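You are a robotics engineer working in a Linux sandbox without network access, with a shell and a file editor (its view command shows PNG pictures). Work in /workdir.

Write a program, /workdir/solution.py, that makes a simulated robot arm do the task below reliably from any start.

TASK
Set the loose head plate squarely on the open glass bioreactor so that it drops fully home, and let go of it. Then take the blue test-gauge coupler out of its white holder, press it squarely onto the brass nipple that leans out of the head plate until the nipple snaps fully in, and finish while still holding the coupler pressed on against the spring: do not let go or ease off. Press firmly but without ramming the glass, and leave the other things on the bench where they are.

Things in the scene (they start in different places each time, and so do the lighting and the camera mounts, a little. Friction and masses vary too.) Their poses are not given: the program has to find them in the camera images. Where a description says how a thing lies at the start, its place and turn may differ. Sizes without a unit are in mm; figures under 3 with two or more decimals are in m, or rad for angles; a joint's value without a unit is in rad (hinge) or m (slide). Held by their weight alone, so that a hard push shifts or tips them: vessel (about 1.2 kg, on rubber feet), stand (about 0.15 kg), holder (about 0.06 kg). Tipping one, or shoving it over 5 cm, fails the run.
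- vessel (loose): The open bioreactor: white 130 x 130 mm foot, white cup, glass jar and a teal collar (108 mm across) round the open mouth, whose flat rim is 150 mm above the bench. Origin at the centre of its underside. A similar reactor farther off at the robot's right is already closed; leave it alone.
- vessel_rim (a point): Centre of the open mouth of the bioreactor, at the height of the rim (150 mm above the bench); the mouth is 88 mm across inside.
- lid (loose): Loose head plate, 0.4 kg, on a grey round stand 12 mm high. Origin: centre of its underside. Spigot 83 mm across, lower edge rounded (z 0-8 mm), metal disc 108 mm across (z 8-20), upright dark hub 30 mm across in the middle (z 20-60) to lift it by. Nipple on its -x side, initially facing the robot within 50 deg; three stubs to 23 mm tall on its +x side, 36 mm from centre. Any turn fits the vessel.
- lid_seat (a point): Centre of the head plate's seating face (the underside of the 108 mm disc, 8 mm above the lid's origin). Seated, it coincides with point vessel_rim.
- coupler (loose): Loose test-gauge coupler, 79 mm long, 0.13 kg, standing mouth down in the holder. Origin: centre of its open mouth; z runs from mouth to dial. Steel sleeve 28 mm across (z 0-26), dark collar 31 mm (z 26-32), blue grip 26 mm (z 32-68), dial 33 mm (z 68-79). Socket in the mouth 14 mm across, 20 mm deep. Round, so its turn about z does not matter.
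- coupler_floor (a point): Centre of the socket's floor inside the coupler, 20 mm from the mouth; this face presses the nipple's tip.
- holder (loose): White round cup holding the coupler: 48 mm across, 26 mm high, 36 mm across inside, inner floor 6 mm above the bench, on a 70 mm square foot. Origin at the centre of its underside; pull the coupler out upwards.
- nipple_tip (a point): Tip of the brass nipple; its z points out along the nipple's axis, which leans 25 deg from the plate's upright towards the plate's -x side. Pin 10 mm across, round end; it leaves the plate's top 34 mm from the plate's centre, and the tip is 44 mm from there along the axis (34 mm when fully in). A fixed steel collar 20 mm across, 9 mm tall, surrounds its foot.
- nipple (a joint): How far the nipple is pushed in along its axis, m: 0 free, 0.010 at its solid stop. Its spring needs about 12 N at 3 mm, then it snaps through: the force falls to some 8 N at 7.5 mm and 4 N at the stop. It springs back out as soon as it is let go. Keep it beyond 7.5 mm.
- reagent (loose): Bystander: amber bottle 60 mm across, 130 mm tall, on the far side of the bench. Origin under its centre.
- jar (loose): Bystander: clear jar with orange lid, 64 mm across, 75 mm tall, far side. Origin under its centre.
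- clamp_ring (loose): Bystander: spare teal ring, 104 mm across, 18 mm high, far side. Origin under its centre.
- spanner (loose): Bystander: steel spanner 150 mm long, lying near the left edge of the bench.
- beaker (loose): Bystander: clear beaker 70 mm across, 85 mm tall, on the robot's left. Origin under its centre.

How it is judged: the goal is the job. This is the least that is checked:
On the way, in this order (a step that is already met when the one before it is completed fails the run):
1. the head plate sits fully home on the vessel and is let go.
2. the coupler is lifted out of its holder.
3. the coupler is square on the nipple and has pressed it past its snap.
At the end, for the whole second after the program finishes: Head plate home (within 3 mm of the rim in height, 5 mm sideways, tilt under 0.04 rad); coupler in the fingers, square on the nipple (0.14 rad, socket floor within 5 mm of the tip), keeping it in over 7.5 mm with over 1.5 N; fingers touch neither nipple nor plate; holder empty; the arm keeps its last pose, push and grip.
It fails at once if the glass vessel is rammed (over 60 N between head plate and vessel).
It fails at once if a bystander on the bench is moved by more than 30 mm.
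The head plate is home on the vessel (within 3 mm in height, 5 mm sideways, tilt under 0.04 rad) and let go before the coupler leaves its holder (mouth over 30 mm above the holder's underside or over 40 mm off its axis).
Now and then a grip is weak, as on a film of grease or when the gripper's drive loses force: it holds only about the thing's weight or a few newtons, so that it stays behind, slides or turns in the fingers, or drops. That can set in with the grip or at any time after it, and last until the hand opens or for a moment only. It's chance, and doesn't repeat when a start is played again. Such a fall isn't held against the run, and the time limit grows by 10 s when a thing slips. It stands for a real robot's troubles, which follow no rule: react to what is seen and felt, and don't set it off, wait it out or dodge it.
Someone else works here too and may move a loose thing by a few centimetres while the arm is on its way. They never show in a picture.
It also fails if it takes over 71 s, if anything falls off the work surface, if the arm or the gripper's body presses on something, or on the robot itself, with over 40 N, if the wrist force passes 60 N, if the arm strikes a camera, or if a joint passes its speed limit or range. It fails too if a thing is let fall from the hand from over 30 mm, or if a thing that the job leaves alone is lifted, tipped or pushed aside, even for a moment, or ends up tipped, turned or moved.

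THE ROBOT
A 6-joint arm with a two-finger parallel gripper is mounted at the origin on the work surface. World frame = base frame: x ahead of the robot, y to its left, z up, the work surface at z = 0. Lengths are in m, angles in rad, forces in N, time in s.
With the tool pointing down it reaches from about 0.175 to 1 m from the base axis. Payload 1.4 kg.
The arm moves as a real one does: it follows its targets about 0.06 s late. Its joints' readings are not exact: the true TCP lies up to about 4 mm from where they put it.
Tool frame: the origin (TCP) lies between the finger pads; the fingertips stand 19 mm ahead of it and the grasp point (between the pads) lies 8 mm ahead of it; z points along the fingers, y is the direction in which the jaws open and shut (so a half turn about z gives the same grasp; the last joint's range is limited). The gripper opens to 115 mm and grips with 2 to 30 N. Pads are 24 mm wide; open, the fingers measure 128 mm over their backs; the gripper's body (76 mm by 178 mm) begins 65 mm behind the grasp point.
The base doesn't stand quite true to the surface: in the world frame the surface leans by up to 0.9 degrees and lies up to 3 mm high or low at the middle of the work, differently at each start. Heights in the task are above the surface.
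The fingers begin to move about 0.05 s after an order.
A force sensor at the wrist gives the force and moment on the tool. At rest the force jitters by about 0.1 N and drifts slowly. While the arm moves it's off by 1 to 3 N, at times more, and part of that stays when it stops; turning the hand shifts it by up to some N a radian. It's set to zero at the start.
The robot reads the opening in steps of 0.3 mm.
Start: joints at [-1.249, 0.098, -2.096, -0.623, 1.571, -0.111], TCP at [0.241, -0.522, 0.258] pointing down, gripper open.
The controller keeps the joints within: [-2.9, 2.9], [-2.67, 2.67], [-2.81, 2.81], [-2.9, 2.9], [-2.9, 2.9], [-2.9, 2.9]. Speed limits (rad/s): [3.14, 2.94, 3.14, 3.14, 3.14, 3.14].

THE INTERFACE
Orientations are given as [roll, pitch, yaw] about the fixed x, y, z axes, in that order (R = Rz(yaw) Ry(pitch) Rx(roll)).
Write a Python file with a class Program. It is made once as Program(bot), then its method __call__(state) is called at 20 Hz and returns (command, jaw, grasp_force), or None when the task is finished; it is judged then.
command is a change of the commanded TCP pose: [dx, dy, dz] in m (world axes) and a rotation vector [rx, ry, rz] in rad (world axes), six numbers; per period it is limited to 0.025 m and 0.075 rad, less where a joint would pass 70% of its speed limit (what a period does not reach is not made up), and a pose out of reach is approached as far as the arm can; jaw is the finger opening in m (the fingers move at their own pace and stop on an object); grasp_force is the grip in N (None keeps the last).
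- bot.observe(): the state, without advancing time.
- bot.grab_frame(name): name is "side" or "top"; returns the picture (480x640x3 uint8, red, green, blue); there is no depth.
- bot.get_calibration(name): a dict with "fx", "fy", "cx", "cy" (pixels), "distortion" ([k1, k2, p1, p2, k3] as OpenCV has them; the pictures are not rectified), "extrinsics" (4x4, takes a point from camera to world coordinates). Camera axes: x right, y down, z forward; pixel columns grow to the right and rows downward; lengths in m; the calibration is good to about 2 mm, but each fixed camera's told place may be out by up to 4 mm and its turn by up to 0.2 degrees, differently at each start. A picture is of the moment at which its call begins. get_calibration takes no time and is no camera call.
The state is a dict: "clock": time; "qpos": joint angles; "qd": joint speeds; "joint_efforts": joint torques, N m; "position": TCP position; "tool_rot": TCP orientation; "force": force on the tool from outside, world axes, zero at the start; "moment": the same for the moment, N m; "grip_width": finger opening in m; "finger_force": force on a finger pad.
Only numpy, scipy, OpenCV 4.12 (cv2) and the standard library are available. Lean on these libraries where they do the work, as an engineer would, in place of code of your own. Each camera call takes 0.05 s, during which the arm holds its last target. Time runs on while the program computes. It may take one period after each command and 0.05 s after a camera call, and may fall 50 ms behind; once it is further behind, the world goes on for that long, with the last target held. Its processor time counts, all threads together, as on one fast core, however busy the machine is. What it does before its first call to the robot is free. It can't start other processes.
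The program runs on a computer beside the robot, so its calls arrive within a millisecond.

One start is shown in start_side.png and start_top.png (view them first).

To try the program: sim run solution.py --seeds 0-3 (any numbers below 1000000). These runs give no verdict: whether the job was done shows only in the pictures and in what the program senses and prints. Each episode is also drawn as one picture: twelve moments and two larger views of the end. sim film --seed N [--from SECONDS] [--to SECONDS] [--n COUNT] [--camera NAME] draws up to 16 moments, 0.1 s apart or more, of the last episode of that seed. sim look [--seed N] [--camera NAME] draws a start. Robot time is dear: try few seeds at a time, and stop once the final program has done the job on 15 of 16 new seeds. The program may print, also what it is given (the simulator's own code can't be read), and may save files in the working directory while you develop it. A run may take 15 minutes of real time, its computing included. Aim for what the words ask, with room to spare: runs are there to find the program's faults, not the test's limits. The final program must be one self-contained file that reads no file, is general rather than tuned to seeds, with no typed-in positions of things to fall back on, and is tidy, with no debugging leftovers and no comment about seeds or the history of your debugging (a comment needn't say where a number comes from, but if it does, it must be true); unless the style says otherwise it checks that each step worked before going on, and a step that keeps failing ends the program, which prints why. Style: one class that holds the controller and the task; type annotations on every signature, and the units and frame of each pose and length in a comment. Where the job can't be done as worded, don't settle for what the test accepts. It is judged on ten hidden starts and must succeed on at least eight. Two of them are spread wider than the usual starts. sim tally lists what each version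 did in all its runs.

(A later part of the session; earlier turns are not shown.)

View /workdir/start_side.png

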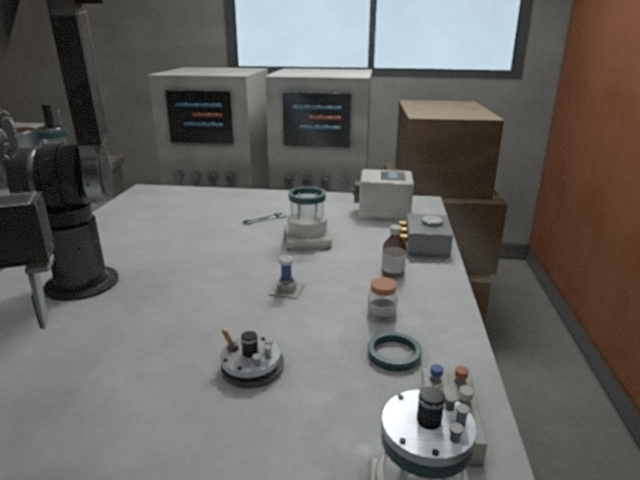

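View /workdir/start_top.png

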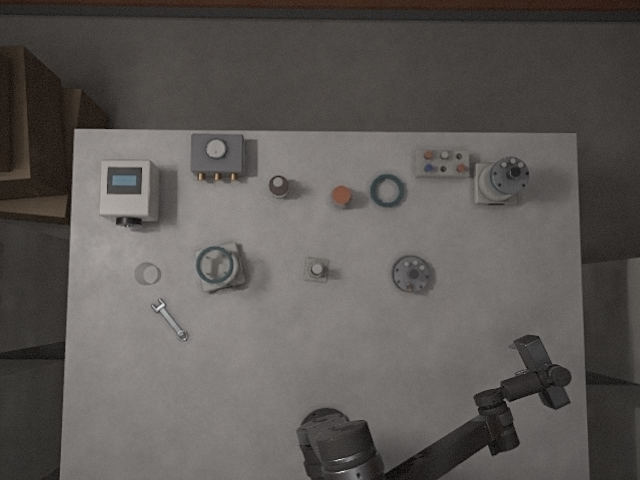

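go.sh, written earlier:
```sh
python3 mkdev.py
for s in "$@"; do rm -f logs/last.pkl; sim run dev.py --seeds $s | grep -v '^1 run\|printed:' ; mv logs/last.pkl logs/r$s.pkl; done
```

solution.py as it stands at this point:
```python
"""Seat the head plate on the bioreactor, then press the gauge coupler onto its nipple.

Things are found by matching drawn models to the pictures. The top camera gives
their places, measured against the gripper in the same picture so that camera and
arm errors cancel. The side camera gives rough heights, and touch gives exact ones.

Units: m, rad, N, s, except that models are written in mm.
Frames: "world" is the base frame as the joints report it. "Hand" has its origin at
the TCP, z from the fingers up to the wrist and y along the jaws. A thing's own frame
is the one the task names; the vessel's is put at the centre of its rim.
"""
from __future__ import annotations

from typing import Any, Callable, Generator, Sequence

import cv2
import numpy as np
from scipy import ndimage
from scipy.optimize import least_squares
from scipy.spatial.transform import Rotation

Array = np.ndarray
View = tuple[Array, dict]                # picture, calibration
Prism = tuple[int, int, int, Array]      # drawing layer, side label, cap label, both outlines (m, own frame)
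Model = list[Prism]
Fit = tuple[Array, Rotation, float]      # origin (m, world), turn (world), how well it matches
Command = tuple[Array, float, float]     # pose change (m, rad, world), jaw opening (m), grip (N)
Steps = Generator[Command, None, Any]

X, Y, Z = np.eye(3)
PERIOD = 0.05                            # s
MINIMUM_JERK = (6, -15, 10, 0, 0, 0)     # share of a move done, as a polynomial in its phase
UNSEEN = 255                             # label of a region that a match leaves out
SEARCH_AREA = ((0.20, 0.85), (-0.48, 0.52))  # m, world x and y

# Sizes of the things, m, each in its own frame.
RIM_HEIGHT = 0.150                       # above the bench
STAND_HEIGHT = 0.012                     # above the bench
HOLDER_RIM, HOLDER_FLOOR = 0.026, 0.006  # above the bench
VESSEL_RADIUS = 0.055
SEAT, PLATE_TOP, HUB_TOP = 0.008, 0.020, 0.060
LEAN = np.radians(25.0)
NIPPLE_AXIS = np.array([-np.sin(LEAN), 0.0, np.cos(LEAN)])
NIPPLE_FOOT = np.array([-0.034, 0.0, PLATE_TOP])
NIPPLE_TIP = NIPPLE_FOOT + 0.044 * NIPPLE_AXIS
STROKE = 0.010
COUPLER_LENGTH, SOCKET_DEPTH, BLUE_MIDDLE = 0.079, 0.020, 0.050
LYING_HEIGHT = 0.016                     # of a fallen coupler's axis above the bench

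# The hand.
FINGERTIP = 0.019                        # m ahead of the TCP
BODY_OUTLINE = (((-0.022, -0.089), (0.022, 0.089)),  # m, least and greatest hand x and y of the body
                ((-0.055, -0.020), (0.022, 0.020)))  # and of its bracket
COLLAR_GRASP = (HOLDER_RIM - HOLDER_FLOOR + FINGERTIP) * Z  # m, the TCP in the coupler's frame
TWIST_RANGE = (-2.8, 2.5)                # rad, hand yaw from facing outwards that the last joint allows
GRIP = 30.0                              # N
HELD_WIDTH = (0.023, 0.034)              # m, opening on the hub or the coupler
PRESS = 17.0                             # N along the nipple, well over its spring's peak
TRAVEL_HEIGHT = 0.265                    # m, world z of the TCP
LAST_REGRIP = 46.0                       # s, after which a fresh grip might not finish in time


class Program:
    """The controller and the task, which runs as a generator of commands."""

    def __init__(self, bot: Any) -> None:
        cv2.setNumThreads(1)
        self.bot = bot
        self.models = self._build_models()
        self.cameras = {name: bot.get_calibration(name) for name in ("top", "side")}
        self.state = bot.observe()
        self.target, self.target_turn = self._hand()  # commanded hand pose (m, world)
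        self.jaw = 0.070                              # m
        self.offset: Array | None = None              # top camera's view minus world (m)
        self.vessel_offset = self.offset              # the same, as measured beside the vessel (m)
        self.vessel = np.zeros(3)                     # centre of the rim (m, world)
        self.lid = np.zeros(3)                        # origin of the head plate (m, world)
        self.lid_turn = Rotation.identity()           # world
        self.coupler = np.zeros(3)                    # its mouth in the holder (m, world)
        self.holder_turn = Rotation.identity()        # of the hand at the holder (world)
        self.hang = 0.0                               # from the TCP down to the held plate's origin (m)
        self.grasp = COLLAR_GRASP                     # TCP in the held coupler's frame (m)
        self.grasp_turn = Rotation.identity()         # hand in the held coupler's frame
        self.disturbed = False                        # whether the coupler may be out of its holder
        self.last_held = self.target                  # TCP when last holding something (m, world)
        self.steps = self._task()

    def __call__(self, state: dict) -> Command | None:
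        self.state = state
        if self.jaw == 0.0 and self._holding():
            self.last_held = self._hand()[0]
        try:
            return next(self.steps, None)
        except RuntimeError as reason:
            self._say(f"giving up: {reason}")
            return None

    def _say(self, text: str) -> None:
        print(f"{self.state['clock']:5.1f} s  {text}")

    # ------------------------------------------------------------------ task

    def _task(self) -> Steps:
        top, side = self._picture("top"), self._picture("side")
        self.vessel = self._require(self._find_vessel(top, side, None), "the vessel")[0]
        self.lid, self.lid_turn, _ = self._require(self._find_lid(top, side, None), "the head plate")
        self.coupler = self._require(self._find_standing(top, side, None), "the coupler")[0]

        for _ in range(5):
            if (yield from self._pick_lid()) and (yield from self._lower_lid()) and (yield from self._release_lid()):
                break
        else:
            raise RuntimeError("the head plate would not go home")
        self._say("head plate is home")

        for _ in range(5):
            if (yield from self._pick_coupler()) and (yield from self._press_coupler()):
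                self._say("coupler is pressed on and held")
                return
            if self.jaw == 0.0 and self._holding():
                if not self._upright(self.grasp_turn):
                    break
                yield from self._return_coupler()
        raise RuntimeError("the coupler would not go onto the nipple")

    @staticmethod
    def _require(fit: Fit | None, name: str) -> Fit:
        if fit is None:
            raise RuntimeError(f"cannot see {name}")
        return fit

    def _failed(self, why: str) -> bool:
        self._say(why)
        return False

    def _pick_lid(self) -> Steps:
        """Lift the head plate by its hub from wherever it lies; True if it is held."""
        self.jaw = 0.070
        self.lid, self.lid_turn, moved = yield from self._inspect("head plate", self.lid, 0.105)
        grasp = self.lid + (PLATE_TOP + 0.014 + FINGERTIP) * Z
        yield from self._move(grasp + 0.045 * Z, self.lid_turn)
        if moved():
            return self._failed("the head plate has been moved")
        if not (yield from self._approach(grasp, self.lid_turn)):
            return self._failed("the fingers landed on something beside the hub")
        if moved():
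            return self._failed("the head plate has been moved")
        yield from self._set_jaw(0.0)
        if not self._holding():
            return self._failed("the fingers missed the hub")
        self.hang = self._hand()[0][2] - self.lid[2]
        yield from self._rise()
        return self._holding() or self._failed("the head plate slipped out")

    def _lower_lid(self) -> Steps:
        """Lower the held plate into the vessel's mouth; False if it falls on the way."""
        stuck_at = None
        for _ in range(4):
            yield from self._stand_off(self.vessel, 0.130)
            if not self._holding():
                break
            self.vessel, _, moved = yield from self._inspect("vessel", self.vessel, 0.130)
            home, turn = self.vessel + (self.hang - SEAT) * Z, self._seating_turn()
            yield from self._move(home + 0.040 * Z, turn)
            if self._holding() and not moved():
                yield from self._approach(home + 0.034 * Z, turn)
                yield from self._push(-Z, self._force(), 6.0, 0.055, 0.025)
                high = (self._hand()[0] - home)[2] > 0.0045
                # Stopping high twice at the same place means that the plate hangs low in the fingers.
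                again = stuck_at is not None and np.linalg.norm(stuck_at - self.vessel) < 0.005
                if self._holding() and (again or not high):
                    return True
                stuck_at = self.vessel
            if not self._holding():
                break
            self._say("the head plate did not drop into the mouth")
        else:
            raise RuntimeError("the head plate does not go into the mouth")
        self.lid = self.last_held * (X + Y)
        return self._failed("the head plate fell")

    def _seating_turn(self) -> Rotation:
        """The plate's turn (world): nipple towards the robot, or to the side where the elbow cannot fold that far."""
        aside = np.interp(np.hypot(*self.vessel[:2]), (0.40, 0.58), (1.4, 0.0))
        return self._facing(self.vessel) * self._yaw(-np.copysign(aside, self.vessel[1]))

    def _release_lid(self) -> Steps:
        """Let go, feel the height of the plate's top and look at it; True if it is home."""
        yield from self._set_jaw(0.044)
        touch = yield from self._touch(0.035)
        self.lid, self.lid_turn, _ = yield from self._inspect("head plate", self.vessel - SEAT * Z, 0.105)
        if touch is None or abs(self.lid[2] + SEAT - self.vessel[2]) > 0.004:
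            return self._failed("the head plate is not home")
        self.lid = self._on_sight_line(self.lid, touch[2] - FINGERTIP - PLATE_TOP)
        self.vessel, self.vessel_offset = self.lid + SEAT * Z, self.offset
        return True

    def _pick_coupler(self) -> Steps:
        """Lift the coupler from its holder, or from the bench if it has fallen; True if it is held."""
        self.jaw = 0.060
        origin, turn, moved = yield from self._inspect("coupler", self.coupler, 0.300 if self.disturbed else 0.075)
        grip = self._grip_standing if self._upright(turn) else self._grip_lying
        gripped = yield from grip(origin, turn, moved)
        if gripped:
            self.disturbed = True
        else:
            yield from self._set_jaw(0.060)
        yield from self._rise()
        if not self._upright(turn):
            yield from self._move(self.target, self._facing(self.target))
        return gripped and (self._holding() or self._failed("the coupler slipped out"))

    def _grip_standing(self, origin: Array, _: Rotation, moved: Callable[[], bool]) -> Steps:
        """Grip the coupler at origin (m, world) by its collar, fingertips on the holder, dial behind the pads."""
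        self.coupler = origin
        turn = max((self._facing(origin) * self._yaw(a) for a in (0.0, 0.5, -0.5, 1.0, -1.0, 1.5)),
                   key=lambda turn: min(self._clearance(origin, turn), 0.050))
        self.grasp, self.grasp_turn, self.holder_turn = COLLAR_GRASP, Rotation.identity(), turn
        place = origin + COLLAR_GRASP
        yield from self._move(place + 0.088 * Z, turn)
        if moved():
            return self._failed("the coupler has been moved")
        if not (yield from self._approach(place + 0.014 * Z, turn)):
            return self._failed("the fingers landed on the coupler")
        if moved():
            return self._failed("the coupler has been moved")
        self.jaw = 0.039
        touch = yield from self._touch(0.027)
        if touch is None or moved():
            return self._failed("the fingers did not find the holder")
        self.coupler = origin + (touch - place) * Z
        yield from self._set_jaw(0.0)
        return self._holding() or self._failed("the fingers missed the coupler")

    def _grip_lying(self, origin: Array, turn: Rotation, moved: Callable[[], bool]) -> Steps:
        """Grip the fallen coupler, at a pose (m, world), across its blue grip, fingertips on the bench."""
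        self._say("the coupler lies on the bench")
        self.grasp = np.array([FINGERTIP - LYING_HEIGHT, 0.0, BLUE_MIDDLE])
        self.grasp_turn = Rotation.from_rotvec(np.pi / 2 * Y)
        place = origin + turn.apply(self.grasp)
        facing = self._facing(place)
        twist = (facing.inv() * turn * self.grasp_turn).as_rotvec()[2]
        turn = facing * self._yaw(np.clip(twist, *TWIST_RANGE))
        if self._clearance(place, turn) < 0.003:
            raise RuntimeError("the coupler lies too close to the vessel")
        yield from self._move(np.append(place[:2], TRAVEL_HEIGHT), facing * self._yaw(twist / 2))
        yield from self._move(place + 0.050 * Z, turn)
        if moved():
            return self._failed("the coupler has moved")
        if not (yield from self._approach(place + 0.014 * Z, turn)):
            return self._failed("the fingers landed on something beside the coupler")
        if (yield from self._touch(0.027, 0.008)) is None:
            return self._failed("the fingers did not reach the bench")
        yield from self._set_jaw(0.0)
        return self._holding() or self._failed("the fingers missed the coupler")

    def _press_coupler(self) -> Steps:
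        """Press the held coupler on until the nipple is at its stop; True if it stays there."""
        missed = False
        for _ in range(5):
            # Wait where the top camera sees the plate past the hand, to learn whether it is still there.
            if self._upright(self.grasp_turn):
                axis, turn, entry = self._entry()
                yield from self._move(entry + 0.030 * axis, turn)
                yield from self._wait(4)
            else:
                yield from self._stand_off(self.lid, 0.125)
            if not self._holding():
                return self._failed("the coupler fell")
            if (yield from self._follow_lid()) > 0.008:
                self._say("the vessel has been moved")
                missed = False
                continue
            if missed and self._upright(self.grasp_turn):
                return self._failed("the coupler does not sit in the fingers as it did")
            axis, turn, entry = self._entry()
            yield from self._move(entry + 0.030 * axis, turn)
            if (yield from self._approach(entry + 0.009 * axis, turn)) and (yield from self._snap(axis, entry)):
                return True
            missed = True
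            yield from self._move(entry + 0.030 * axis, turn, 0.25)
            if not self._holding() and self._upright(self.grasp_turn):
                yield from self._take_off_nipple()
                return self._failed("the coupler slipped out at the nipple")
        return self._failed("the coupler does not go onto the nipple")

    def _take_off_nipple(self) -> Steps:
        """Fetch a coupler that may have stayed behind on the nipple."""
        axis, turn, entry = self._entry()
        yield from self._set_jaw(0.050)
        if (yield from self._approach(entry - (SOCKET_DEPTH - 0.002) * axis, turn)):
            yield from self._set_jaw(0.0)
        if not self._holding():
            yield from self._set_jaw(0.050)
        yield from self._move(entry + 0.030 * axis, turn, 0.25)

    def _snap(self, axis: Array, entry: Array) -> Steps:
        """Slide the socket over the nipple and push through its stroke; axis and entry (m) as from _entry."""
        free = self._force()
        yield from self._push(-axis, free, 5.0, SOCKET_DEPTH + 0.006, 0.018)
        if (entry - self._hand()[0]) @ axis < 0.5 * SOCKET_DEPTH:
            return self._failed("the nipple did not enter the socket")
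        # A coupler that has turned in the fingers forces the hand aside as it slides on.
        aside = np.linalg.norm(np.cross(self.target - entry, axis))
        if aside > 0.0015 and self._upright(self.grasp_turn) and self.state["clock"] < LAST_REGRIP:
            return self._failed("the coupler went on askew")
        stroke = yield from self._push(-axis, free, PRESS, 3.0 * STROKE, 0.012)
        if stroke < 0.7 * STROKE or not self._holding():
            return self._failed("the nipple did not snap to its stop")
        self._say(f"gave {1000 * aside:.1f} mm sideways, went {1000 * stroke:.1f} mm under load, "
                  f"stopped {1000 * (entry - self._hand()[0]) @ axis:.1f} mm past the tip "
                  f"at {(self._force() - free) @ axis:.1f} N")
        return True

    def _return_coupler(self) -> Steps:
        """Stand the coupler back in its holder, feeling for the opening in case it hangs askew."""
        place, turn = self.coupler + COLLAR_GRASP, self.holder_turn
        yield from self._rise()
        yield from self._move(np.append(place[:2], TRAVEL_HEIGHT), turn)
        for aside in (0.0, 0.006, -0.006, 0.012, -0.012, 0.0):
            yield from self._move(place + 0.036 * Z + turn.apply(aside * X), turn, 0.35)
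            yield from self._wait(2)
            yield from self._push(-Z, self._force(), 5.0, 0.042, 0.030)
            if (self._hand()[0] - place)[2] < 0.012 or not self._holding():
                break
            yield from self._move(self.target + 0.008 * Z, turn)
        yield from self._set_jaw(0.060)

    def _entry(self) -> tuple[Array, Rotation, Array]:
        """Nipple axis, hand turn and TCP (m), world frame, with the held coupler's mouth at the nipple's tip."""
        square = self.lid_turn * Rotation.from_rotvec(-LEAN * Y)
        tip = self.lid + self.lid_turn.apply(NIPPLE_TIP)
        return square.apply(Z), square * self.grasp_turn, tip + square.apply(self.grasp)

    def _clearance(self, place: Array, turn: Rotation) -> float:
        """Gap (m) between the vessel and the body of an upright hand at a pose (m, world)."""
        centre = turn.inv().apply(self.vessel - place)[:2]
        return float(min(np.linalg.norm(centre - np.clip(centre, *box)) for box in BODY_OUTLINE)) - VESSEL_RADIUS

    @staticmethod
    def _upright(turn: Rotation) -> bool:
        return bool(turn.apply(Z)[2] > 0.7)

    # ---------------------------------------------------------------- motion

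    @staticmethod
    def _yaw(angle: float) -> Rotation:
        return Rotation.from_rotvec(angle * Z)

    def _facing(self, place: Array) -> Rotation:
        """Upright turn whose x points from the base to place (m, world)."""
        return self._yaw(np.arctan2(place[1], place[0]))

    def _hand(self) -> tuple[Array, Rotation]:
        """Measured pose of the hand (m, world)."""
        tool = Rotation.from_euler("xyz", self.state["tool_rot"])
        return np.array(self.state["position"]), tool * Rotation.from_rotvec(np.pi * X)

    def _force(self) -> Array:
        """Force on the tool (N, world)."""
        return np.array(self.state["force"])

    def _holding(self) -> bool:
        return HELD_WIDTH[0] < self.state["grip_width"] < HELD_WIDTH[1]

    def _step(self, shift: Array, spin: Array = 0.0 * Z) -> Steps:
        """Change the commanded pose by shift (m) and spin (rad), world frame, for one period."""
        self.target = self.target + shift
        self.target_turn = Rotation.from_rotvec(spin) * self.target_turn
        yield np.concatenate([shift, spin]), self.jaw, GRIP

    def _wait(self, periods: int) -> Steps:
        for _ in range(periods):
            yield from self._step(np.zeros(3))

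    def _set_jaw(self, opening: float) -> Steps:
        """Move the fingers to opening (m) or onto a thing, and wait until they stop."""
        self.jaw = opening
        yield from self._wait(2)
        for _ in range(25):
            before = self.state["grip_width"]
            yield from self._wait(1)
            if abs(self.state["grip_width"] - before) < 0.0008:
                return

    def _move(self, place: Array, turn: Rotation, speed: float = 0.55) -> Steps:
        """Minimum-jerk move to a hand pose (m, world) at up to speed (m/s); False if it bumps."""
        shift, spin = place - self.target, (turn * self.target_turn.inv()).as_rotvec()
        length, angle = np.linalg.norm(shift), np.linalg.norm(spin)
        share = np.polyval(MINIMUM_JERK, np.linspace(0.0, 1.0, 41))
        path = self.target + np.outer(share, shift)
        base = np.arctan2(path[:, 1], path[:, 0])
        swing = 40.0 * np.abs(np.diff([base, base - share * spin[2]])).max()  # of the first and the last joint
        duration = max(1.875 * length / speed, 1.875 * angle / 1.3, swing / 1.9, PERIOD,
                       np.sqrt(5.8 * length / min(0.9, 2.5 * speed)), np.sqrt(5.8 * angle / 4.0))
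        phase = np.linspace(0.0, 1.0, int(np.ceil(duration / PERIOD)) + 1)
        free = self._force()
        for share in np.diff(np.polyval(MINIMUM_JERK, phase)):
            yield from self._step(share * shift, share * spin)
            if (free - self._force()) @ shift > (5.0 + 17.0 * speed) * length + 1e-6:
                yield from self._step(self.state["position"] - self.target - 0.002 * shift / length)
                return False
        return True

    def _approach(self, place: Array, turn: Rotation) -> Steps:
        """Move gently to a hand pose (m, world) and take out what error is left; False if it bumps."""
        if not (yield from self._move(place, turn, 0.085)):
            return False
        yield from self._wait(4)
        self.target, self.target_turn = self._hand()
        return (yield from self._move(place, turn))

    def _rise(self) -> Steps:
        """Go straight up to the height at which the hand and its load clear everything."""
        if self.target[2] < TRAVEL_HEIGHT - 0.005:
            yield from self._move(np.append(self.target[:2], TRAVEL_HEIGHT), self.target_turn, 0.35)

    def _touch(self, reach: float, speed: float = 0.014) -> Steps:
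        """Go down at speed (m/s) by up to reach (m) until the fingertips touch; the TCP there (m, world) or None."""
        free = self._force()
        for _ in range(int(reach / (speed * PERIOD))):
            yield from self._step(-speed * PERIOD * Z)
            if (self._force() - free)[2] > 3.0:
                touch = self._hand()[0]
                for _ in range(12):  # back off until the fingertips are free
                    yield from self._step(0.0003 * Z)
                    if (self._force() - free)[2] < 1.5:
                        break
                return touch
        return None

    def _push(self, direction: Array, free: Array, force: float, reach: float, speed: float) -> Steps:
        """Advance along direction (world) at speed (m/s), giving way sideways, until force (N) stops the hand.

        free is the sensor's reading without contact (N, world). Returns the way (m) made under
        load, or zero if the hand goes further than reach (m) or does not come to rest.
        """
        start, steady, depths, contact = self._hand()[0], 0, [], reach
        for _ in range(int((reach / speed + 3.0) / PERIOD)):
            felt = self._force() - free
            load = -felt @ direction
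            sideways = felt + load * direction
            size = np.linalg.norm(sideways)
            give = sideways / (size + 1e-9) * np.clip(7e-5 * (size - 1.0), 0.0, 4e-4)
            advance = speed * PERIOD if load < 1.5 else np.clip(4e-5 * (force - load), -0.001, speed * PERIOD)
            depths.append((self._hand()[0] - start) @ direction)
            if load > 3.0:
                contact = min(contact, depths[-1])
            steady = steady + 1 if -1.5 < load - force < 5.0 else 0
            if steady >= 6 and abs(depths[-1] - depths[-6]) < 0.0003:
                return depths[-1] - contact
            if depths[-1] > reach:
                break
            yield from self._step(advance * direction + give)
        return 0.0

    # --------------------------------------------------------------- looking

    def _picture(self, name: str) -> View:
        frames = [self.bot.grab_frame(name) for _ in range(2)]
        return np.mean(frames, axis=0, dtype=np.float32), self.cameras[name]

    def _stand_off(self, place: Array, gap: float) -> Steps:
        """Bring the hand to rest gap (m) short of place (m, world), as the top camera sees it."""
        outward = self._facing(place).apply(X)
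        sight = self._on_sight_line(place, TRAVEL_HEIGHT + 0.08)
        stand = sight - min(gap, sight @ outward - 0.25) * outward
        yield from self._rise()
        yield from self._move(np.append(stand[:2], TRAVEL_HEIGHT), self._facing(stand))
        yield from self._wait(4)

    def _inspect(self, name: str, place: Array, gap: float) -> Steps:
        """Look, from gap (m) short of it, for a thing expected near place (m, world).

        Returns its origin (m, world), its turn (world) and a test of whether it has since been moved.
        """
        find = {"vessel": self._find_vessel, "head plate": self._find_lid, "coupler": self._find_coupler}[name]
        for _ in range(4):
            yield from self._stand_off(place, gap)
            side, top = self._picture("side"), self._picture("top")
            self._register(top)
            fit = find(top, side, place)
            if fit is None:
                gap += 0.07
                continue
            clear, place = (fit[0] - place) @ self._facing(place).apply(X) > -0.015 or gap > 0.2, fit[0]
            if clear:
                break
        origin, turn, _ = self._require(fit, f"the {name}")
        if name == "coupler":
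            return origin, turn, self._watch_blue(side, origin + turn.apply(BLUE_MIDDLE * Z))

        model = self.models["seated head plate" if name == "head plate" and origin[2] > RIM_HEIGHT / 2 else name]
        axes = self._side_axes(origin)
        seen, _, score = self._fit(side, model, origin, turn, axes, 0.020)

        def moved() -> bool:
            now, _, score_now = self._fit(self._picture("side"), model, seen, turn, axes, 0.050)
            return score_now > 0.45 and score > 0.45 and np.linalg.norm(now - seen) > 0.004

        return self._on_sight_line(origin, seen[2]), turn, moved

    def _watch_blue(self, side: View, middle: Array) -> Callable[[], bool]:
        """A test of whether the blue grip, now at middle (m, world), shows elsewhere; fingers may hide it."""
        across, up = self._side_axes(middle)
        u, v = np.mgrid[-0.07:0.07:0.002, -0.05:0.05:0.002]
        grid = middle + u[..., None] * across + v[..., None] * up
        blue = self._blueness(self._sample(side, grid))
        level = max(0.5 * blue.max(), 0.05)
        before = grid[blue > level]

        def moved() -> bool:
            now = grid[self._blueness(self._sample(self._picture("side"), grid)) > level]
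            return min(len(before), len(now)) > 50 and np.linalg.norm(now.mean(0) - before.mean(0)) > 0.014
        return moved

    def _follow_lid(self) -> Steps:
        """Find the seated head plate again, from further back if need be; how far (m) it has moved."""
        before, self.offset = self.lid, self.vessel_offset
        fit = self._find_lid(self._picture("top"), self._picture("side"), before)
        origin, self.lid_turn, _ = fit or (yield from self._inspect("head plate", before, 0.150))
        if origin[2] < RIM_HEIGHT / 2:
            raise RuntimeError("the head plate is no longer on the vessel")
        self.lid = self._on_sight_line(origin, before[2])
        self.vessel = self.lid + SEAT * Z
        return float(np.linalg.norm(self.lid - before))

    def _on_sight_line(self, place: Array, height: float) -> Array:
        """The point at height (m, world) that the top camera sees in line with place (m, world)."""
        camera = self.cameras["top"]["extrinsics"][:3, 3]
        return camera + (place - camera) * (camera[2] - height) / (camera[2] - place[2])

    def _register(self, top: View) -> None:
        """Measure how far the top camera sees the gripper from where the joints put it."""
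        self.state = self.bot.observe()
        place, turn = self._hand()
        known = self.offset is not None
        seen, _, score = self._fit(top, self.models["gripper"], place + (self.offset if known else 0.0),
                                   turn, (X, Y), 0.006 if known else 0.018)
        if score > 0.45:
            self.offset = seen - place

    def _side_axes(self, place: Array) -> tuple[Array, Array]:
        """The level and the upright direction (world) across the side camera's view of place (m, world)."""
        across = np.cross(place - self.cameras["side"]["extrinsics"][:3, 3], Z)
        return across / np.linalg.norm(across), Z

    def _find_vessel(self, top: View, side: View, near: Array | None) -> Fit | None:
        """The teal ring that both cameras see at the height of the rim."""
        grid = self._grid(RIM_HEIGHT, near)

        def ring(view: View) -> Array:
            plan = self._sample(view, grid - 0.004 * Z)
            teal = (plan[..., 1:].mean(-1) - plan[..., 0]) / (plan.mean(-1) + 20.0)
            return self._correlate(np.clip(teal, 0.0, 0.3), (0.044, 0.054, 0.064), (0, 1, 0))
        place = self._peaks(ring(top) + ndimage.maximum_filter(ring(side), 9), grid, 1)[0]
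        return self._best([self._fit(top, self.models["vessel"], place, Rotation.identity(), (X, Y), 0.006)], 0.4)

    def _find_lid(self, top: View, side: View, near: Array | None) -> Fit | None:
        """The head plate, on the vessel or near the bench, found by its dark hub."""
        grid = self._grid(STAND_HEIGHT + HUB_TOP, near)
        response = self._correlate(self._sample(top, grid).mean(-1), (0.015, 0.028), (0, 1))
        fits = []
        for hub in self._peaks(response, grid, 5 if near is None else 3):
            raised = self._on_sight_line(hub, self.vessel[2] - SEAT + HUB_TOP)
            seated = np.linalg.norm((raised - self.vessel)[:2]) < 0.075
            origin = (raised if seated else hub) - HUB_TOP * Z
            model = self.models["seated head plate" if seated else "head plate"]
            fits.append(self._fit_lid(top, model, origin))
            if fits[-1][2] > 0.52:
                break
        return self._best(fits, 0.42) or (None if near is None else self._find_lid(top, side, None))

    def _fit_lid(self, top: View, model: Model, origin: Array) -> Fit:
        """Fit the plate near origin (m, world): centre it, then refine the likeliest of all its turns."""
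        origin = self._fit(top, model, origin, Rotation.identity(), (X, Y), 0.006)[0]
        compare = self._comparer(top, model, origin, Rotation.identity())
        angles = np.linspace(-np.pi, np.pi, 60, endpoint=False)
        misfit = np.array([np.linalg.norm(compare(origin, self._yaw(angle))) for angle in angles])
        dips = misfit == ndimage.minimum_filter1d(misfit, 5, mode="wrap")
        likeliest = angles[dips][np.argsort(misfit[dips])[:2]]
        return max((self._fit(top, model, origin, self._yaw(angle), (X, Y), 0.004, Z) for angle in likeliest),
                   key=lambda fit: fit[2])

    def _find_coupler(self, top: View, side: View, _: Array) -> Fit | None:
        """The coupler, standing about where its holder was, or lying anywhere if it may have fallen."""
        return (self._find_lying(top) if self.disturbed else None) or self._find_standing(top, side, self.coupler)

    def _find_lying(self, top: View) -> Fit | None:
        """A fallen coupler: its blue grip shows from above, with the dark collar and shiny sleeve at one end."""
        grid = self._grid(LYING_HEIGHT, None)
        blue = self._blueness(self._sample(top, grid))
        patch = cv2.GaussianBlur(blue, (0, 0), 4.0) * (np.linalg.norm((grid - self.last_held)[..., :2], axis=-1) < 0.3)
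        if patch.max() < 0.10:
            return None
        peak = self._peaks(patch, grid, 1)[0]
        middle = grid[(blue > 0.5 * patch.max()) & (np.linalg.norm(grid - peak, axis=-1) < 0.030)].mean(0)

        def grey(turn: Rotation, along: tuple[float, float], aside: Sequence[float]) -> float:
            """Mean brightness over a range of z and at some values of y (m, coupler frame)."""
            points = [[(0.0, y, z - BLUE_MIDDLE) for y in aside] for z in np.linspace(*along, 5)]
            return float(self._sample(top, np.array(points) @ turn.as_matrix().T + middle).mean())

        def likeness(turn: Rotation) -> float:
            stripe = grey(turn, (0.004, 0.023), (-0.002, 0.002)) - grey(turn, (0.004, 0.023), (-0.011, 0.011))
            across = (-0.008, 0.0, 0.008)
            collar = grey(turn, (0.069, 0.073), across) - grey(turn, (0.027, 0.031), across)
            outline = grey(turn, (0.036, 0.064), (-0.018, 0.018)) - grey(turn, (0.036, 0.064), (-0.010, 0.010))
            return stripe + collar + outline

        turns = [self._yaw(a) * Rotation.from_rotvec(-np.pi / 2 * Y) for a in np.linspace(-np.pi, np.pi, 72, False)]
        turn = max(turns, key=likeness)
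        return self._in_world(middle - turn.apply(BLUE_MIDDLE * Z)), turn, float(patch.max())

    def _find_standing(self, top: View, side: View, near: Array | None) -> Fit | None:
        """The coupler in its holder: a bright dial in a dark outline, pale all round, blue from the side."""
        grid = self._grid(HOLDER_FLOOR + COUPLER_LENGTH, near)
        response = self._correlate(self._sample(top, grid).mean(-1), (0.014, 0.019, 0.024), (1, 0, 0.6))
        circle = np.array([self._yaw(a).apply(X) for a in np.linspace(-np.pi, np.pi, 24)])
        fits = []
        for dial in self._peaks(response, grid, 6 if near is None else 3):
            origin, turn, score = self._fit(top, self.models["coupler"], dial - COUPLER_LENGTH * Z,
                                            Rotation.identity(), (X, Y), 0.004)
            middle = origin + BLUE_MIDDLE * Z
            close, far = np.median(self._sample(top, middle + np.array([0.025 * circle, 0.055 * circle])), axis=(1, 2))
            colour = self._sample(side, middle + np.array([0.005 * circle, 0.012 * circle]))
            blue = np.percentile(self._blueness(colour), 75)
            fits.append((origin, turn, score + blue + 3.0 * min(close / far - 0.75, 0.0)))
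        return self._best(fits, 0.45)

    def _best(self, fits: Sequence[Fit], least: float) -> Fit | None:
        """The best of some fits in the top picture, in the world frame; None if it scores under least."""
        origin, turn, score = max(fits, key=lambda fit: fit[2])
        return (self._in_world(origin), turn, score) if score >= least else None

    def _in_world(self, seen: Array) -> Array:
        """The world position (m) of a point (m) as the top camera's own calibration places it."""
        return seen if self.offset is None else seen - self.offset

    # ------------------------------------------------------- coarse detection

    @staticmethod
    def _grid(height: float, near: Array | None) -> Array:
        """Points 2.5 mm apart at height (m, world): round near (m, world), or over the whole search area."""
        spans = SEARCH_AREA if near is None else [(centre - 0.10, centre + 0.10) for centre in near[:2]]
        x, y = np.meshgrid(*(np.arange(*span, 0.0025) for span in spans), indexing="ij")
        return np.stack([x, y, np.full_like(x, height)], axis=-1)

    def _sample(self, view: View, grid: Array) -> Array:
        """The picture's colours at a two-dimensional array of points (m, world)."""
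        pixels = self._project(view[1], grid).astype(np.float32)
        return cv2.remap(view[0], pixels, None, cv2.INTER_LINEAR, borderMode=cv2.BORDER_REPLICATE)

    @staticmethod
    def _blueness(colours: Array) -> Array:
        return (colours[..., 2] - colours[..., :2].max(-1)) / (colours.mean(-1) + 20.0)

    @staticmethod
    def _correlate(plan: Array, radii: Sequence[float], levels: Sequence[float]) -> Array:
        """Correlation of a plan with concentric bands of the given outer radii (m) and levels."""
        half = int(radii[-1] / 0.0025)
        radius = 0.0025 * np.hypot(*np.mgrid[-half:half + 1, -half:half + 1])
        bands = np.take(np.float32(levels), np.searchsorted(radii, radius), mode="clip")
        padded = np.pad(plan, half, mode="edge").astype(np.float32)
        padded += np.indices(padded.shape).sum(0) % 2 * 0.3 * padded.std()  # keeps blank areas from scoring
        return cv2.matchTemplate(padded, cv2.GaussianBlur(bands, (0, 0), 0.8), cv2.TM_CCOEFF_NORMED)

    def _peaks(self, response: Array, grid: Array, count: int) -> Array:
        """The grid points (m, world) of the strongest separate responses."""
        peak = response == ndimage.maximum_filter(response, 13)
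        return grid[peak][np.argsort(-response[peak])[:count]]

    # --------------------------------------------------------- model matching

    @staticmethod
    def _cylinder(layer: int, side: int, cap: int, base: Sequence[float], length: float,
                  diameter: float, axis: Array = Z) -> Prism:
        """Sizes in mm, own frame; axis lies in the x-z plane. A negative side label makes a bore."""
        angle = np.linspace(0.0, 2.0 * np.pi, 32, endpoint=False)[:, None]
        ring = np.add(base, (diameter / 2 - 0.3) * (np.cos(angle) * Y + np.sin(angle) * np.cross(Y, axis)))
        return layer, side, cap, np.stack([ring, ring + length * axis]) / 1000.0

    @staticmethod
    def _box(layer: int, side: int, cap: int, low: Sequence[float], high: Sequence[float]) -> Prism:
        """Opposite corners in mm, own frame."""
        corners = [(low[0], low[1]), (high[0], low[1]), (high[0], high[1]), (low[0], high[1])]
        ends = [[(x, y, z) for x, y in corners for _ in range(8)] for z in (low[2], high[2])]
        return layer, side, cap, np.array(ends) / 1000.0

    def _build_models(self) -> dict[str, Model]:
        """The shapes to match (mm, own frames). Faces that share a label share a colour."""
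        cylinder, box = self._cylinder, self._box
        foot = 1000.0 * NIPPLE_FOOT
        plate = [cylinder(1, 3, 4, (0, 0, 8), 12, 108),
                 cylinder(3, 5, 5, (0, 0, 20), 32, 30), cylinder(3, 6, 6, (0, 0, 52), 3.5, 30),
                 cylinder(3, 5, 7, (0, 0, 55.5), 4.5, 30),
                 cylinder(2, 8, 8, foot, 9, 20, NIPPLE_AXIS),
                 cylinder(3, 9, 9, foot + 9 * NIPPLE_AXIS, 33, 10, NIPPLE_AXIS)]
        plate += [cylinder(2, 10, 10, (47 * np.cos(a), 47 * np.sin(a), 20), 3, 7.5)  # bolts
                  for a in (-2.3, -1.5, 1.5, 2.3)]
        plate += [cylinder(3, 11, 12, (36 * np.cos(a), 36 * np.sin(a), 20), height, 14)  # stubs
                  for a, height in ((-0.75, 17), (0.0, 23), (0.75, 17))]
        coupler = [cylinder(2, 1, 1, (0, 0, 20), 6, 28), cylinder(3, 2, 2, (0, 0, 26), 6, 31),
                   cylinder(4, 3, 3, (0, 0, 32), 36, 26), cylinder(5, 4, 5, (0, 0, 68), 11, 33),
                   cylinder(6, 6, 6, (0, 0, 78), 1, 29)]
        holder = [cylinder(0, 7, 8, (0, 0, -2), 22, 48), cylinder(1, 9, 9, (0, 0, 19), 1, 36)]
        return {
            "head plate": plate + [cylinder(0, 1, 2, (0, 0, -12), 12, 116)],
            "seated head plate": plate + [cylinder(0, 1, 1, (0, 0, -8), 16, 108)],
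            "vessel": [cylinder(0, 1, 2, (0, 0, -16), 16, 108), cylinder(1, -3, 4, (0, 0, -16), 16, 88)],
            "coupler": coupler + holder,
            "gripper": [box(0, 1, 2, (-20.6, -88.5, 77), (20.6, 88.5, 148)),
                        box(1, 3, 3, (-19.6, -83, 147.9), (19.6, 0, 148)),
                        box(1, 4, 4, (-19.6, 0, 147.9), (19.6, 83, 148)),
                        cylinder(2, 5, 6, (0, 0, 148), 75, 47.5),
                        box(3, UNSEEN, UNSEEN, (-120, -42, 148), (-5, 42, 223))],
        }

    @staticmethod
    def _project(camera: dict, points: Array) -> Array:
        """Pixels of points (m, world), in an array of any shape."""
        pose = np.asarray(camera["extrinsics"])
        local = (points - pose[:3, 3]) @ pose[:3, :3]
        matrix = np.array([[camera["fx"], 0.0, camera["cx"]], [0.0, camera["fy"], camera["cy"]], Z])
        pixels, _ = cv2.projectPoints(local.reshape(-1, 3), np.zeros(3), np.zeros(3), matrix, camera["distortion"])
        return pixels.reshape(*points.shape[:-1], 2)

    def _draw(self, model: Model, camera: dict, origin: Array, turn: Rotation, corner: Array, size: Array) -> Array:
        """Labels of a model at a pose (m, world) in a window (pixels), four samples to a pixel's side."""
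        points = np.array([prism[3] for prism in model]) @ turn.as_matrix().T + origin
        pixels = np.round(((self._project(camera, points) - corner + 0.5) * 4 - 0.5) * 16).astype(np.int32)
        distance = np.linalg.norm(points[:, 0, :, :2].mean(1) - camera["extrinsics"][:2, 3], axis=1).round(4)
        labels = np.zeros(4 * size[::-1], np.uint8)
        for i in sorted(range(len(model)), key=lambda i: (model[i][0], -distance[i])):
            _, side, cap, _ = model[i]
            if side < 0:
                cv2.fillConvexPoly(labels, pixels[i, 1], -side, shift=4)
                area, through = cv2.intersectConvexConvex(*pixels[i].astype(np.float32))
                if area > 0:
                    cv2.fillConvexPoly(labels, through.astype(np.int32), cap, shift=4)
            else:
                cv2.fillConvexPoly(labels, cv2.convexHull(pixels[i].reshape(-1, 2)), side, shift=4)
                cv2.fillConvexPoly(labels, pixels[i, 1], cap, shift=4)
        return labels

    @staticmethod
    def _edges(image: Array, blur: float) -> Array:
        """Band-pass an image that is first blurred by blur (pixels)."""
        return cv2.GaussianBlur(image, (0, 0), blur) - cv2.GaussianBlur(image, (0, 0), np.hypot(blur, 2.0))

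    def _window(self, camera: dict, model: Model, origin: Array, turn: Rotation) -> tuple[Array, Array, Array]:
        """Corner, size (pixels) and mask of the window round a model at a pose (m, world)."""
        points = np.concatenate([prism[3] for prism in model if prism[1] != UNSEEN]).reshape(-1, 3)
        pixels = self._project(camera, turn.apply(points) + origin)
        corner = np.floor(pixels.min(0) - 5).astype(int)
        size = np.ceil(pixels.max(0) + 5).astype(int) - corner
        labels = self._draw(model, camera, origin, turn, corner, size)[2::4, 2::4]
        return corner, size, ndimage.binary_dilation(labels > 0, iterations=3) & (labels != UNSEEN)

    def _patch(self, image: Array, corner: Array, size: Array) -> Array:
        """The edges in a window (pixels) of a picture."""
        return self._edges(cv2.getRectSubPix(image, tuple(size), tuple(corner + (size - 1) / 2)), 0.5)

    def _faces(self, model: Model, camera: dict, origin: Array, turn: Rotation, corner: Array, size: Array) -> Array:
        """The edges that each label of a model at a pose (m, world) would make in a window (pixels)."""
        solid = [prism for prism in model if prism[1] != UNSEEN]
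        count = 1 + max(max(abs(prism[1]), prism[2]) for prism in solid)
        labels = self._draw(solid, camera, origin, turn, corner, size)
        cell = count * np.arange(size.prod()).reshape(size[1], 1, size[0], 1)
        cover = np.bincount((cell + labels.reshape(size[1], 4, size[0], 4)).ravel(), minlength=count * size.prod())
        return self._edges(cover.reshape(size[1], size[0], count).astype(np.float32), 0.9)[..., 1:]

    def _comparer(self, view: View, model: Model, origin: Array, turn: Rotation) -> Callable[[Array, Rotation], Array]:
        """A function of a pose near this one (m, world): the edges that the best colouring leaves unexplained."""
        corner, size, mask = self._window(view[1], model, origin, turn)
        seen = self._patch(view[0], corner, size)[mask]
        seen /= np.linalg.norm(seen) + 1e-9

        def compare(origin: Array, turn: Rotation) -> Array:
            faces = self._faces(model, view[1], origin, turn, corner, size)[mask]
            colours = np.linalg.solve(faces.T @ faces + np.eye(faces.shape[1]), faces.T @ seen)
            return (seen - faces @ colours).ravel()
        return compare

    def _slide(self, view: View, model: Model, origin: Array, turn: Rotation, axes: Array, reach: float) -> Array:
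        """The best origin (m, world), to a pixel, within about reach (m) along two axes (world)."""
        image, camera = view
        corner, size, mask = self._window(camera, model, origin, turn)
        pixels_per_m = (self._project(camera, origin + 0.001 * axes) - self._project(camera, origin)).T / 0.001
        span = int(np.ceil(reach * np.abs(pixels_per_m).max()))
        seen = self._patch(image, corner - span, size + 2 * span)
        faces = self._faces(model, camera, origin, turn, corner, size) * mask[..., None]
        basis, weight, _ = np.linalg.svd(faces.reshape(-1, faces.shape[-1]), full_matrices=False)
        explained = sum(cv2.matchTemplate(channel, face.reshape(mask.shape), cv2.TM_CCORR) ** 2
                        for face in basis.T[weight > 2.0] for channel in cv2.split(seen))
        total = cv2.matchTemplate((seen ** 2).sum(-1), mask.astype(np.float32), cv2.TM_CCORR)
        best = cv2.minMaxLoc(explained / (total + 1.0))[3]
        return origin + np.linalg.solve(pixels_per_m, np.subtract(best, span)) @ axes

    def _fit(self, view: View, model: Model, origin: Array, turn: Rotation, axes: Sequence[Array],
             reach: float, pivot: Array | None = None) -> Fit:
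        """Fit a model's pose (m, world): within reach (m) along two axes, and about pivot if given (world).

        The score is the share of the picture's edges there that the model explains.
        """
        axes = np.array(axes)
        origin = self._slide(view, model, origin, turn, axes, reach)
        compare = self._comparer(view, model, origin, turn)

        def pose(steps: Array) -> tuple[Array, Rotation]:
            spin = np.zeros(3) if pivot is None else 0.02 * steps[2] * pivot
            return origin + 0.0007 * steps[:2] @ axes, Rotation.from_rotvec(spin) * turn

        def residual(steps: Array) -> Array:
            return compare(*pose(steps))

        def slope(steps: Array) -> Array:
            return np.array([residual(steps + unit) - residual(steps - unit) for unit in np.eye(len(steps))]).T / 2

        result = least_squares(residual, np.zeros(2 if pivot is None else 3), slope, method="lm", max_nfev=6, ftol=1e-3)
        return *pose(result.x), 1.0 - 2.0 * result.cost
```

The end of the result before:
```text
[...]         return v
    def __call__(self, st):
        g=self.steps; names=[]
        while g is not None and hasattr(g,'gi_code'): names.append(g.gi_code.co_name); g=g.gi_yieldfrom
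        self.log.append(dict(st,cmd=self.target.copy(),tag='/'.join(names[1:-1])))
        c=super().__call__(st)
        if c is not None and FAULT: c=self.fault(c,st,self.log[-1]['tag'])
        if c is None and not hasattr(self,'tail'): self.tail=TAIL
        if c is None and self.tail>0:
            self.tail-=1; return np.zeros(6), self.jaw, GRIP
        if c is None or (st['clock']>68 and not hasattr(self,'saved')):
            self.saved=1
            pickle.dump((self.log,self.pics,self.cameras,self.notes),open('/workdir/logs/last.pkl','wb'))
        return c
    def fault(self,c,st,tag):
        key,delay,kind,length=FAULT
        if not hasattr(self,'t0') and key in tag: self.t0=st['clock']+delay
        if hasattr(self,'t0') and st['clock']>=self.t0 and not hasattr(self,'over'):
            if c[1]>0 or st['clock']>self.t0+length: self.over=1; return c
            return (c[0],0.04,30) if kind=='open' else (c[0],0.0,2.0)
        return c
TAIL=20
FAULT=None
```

```bash
cd /workdir; cat mkdev.py | head -30; bash go.sh 122; cat t6.py; cat off.py
```

```text
s=open('solution.py').read()
s+='''

import pickle, glob, os
np.set_printoptions(precision=1, suppress=True)
_Base = Program
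class Program(_Base):
    def __init__(self, bot):
        self.log=[]; self.pics=[]; self.notes=[]
        super().__init__(bot)
    def _say(self, t):
        self.notes.append((self.state['clock'],t)); super()._say(t)
    def _picture(self, name):
        v=super()._picture(name)
        if len(self.pics)<60: self.pics.append((name,v[0].round().astype('u1'),self.state))
        return v
    def __call__(self, st):
        g=self.steps; names=[]
        while g is not None and hasattr(g,'gi_code'): names.append(g.gi_code.co_name); g=g.gi_yieldfrom
        self.log.append(dict(st,cmd=self.target.copy(),tag='/'.join(names[1:-1])))
        c=super().__call__(st)
        if c is not None and FAULT: c=self.fault(c,st,self.log[-1]['tag'])
        if c is None and not hasattr(self,'tail'): self.tail=TAIL
        if c is None and self.tail>0:
            self.tail-=1; return np.zeros(6), self.jaw, GRIP
        if c is None or (st['clock']>68 and not hasattr(self,'saved')):
            self.saved=1
            pickle.dump((self.log,self.pics,self.cameras,self.notes),open('/workdir/logs/last.pkl','wb'))
        return c
    def fault(self,c,st,tag):
seed 122: ran (42.25 s, 1.85 s of it while the program computed)
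  peaks (forces smoothed over 0.04 s; joint_speed as a share of its limit): {'wrist_N': 14.98, 'joint_speed': 0.44}; upsets: ['vessel was moved 25 mm at 12.2 s']
     14.9 s  the head plate did not drop into the mouth
     24.7 s  head plate is home
     40.0 s  gave 0.4 mm sideways, went 10.9 mm under load, stopped 32.2 mm past the tip at 15.7 N
     40.0 s  coupler is pressed on and held
seed 122 drawn, picture: /workdir/pics/film_66_122.png
exec(open('t3.py').read().split("for s in")[0])
import sys
T=[]
for s in sys.argv[1:]:
  L,Q,C,N=pickle.load(open(f'logs/r{s}.pkl','rb'));tops=[p for p in Q if p[0]=='top']
  P=Program(Bot(C,tops[0][2]));v=lambda im,n='top':(im.astype('f4'),C[n]);side=v([p for p in Q if p[0]=='side'][0][1],'side')
  P.vessel=P._find_vessel(v(tops[0][1]),side,None)[0];b=P._best
  def best(f,l): print([(np.round(x[0]*1e3),round(x[1].as_rotvec()[2],2),round(float(x[2]),2)) for x in f]);return b(f,l)
  P._best=best
  th=[n[0] for n in N if 'home' in n[1]][0]
  for _,im,st in ([t for t in tops if t[2]['clock']<=th][-1],tops[-1]):
    print(s,st['clock']);P._find_lid(v(im),side,P.vessel)
    uv=P._project(C['top'],P.vessel);T.append(cv2.resize(cv2.getRectSubPix(im,(80,80),tuple(uv)),(560,560),interpolation=2))
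cv2.imwrite('z.png',(np.hstack(T[:4])[...,::-1]*1.4).clip(0,255).astype('u1'))
import pickle,numpy as np,time,cv2
from solution import *
np.set_printoptions(precision=1,suppress=True,linewidth=200)
class Bot:
    def __init__(s,k): s.d=pickle.load(open(f'data/s{k}.pkl','rb'));s.i=0
    def get_calibration(s,n): return s.d[n+'_cal']
    def observe(s): return s.d['state']
    def grab_frame(s,n): s.i+=1;return s.d[n][s.i%4]
H=pickle.load(open('hand.pkl','rb'))
for k in range(12):
    P=Program(Bot(k));P._say=lambda t:print('    ',t[9:]);top=P._picture('top');side=P._picture('side');print(k)
    for nm,f,m in(('ves',P._find_vessel,'vessel'),('lid',P._find_lid,'head plate'),('cou',P._find_standing,'coupler')):
        t=time.time();r=f(top,side,None);t1=time.time()
        if nm=='ves':P.vessel=r[0]
        s=P._fit(side,P.models[m],r[0],r[1],P._side_axes(r[0]),.014)
        print('        ',nm,'err',(r[0]-H[nm][k])[:2]*1e3,'side',(s[0]-r[0])*1e3,round(s[2],2),f'{t1-t:.2f} {time.time()-t1:.2f}')
```

```bash
cd /workdir; cat > t7.py <<'E'
exec(open('t3.py').read().split("for s in")[0])
import sys,itertools
np.set_printoptions(precision=1,suppress=True,linewidth=200)
for s in sys.argv[1:]:
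  L,Q,C,N=pickle.load(open(f'logs/r{s}.pkl','rb'))
  print('==',s,[(round(a,1),b[:28]) for a,b in N][:4])
  for tag,g in itertools.groupby(L,key=lambda l:l['tag']):
    g=list(g)
    if ('_lower_lid' in tag and ('_push' in tag)) or ('_release' in tag and 'touch' in tag) or ('_pick_lid' in tag and 'set_jaw' in tag):
      print('  ',tag,round(g[0]['clock'],1),g[0]['position']*1e3,g[-1]['position']*1e3, 'down',round((g[0]['position'][2]-g[-1]['position'][2])*1e3,1))
  P=Program(Bot(C,Q[0][2]));v=lambda p:(p[1].astype('f4'),C[p[0]])
  P.vessel=P._find_vessel(v(Q[0]),v(Q[1]),None)[0];lid=P._find_lid(v(Q[0]),v(Q[1]),None)[0]
  for a,b in zip(Q[2:],Q[3:]):
    if a[0]=='side' and b[0]=='top' and abs(a[2]['clock']-b[2]['clock'])<.01:
      tag=[l['tag'] for l in L if l['clock']<=a[2]['clock']][-1]
      if 'lid' not in tag: continue
      P.bot=Bot(C,b[2]);P._register(v(b))
      if 'lower' in tag: f=P._find_vessel(v(b),v(a),P.vessel);m='vessel'
      elif 'release' in tag: f=P._find_lid(v(b),v(a),P.vessel);m='seated head plate'
      else: f=P._find_lid(v(b),v(a),lid);m='head plate'
      if f is None: print('none');continue
      se,_,sc=P._fit(v(a),P.models[m],f[0],f[1],P._side_axes(f[0]),.02)
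      print('     ',round(a[2]['clock'],1),m,f[0]*1e3,se*1e3,round(sc,2))
      if m=='vessel':P.vessel=P._on_sight_line(f[0],se[2])
E
python3 t7.py 122 109 0 1 2 3 4 5 6 9 10
```

```text
== 122 [(14.9, 'the head plate did not drop '), (24.7, 'head plate is home'), (40.0, 'gave 0.4 mm sideways, went 1'), (40.0, 'coupler is pressed on and he')]
   _pick_lid/_set_jaw/_wait 7.3 [539.8 199.   62.1] [539.2 198.1  61.7] down 0.4
   _lower_lid/_push 13.4 [ 547.6 -339.1  227. ] [ 548.9 -340.1  203. ] down 24.0
   _lower_lid/_push 19.3 [ 544.9 -364.   227.3] [ 545.5 -364.4  195.2] down 32.2
   _release_lid/_touch 21.4 [ 543.9 -362.6  193. ] [ 544.8 -362.8  185.8] down 7.2
      3.7 head plate [538.8 197.7  12. ] [541.3 198.    9. ] 0.75
      11.1 vessel [ 547.3 -338.8  150. ] [ 549.4 -338.4  148.5] 0.67
      17.1 vessel [ 544.8 -363.6  150. ] [ 546.5 -363.2  148.6] 0.66
      24.5 seated head plate [ 545.2 -366.9  140.6] [ 546.4 -366.7  143.6] 0.61
== 109 [(19.1, 'head plate is home'), (28.6, 'giving up: cannot see the he')]
   _pick_lid/_set_jaw/_wait 7.5 [598.8 243.5  69.8] [598.1 242.5  69.7] down 0.1
   _lower_lid/_push 13.6 [ 493.4 -320.7  238.7] [ 494.2 -321.7  206.9] down 31.7
   _release_lid/_touch 15.5 [ 492.9 -320.3  205.3] [ 493.2 -320.6  191.2] down 14.1
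      4.0 head plate [598.2 242.6  12. ] [598.7 242.7  16.6] 0.77
      11.3 vessel [ 493.6 -322.9  150. ] [ 493.3 -323.   159.4] 0.59
      18.9 seated head plate [ 493.9 -321.9  151.4] [ 493.2 -322.2  152.3] 0.6
== 0 [(0.0, 'DBG best [658.9 152.6 150. ]'), (0.0, 'DBG best [ 627.2 -232.3   12'), (0.0, 'DBG best [423.1  45.1   6. ]'), (2.5, 'DBG register [3.1 0.9 0. ] 0')]
   _pick_lid/_set_jaw/_wait 5.3 [ 624.1 -233.    60.5] [ 624.5 -233.    61.3] down -0.8
== 1 [(0.0, 'DBG best [ 465.8 -160.8  150'), (0.0, 'DBG best [590.5 233.2  12. ]'), (0.0, 'DBG best [449.9  40.5   6. ]'), (3.6, 'DBG register [-2.5  7.   0. ')]
   _pick_lid/_set_jaw/_wait 6.3 [593.2 226.6  57. ] [593.5 226.8  57.8] down -0.8
== 2 [(0.0, 'DBG best [632.  190.7 150. ]'), (0.0, 'DBG best [ 631.4 -253.9   12'), (0.0, 'DBG best [511.    7.2   6. ]'), (3.0, 'DBG register [ 5.9 -0.3  0. ')]
   _pick_lid/_set_jaw/_wait 5.9 [ 626.2 -254.4   60.9] [ 626.1 -254.3   60.8] down 0.1
   _lower_lid/_push 11.2 [625.4 190.7 229.7] [626.8 191.2 203.7] down 26.1
   _lower_lid/_push 16.7 [642.7 182.1 229.8] [644.1 182.3 195.7] down 34.1
   _release_lid/_touch 18.8 [642.8 182.1 194.5] [643.8 182.3 184.4] down 10.1
== 3 [(0.0, 'DBG best [616.3 113.5 150. ]'), (0.0, 'DBG best [ 608.2 -269.6   12'), (0.0, 'DBG best [429.9  -0.7   6. ]'), (2.6, 'DBG register [ 0.5 -3.6  0. ')]
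   _pick_lid/_set_jaw/_wait 5.5 [ 608.7 -267.1   59.1] [ 608.6 -267.    59. ] down 0.1
   _lower_lid/_push 10.7 [603.6 139.1 222.4] [605.3 139.4 191. ] down 31.4
   _release_lid/_touch 12.7 [604.1 139.1 189.9] [604.8 139.3 181.7] down 8.2
== 4 [(18.1, 'head plate is home'), (32.8, 'the nipple did not snap to i'), (36.3, 'the coupler slipped out at t'), (57.2, 'gave 0.2 mm sideways, went 1')]
   _pick_lid/_set_jaw/_wait 6.8 [607.5 209.3  67.3] [606.9 208.6  67. ] down 0.3
   _lower_lid/_push 12.7 [ 527.7 -281.   230.2] [ 528.9 -282.2  199.3] down 30.9
   _release_lid/_touch 14.8 [ 527.6 -281.1  197.9] [ 528.  -281.5  187.9] down 10.0
      3.3 head plate [606.9 208.5  12. ] [604.9 208.4  14.2] 0.79
      10.5 vessel [ 527.7 -281.3  150. ] [ 526.2 -281.7  151.6] 0.72
      17.9 seated head plate [ 527.6 -283.3  143.6] [ 526.7 -283.5  145.4] 0.64
== 5 [(0.0, 'DBG best [ 408.  -146.8  150'), (0.0, 'DBG best [533.3 231.1  12. ]'), (0.0, 'DBG best [457.3  48.7   6. ]'), (3.2, 'DBG register [-0.3  0.6  0. ')]
   _pick_lid/_set_jaw/_wait 6.6 [533.9 231.5  67.8] [533.2 230.5  67.4] down 0.3
   _lower_lid/_push 12.8 [ 409.1 -148.7  224.8] [ 410.  -149.3  192.8] down 32.0
   _release_lid/_touch 14.9 [ 408.8 -148.7  191.5] [ 409.6 -149.   179.6] down 11.9
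== 6 [(0.0, 'DBG best [511.6 285.9 150. ]'), (0.0, 'DBG best [ 699.  -138.5   12'), (0.0, 'DBG best [544.3 -40.3   6. ]'), (2.9, 'DBG register [-0.8 -3.5  0. ')]
   _pick_lid/_set_jaw/_wait 5.7 [ 700.8 -134.1   67.9] [ 700.1 -134.1   67.3] down 0.5
   _lower_lid/_push 11.0 [512.4 290.2 231.5] [513.6 290.9 200.6] down 30.9
   _release_lid/_touch 13.2 [512.6 290.2 199.6] [513.6 290.9 187.2] down 12.3
== 9 [(0.0, 'DBG best [636.4 242.3 150. ]'), (0.0, 'DBG best [ 656.  -239.8   12'), (0.0, 'DBG best [507.9 -31.7   6. ]'), (3.2, 'DBG register [4.7 0.8 0. ] 0')]
   _pick_lid/_set_jaw/_wait 6.0 [ 651.6 -240.8   65.1] [ 651.6 -240.7   65.1] down -0.0
   _lower_lid/_push 11.5 [630.7 241.4 227.9] [632.3 242.1 200.9] down 27.0
   _lower_lid/_push 17.5 [611.7 230.1 228.4] [613.2 230.7 193.2] down 35.2
   _release_lid/_touch 19.7 [612.2 230.2 192.3] [612.7 230.4 181.6] down 10.7
== 10 [(0.0, 'DBG best [ 479.2 -339.4  150'), (0.0, 'DBG best [531.9 204.8  12. ]'), (0.0, 'DBG best [483.2  -4.2   6. ]'), (3.3, 'DBG register [ 0.5 -0.5  0. ')]
   _pick_lid/_set_jaw/_wait 6.7 [531.8 205.8  72.4] [531.2 204.9  72.3] down 0.2
   _lower_lid/_push 12.6 [ 479.8 -338.7  230.7] [ 480.8 -339.8  201.7] down 29.0
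   _lower_lid/_push 18.6 [ 479.9 -338.7  231. ] [ 480.9 -339.7  203.2] down 27.8
   _release_lid/_touch 20.4 [ 479.7 -338.6  201.6] [ 480.  -338.8  183.7] down 17.9
```

```bash
cd /workdir; mkdir -p dev_files && for f in *; do case "$f" in solution.py|start_side.png|start_top.png|pics|dev_files) ;; *) mv "$f" dev_files/;; esac; done; ls; sim tally | tail -3; grep -n "open(\|pickle\|seed\|DBG" solution.py
```

```text
dev_files
pics
solution.py
start_side.png
start_top.png
version 17, dev.py: 1 runs, on seeds 109; peak wrist force 7 N, highest fall 0 mm, largest shift of a thing to be left alone 0 mm
version 18, solution.py as it stands: 17 runs, on seeds 109-125; peak wrist force 17 N, highest fall 1 mm, largest shift of a thing to be left alone 0 mm
version 19, dev.py: 1 runs, on seeds 122; peak wrist force 15 N, highest fall 0 mm, largest shift of a thing to be left alone 0 mm
```

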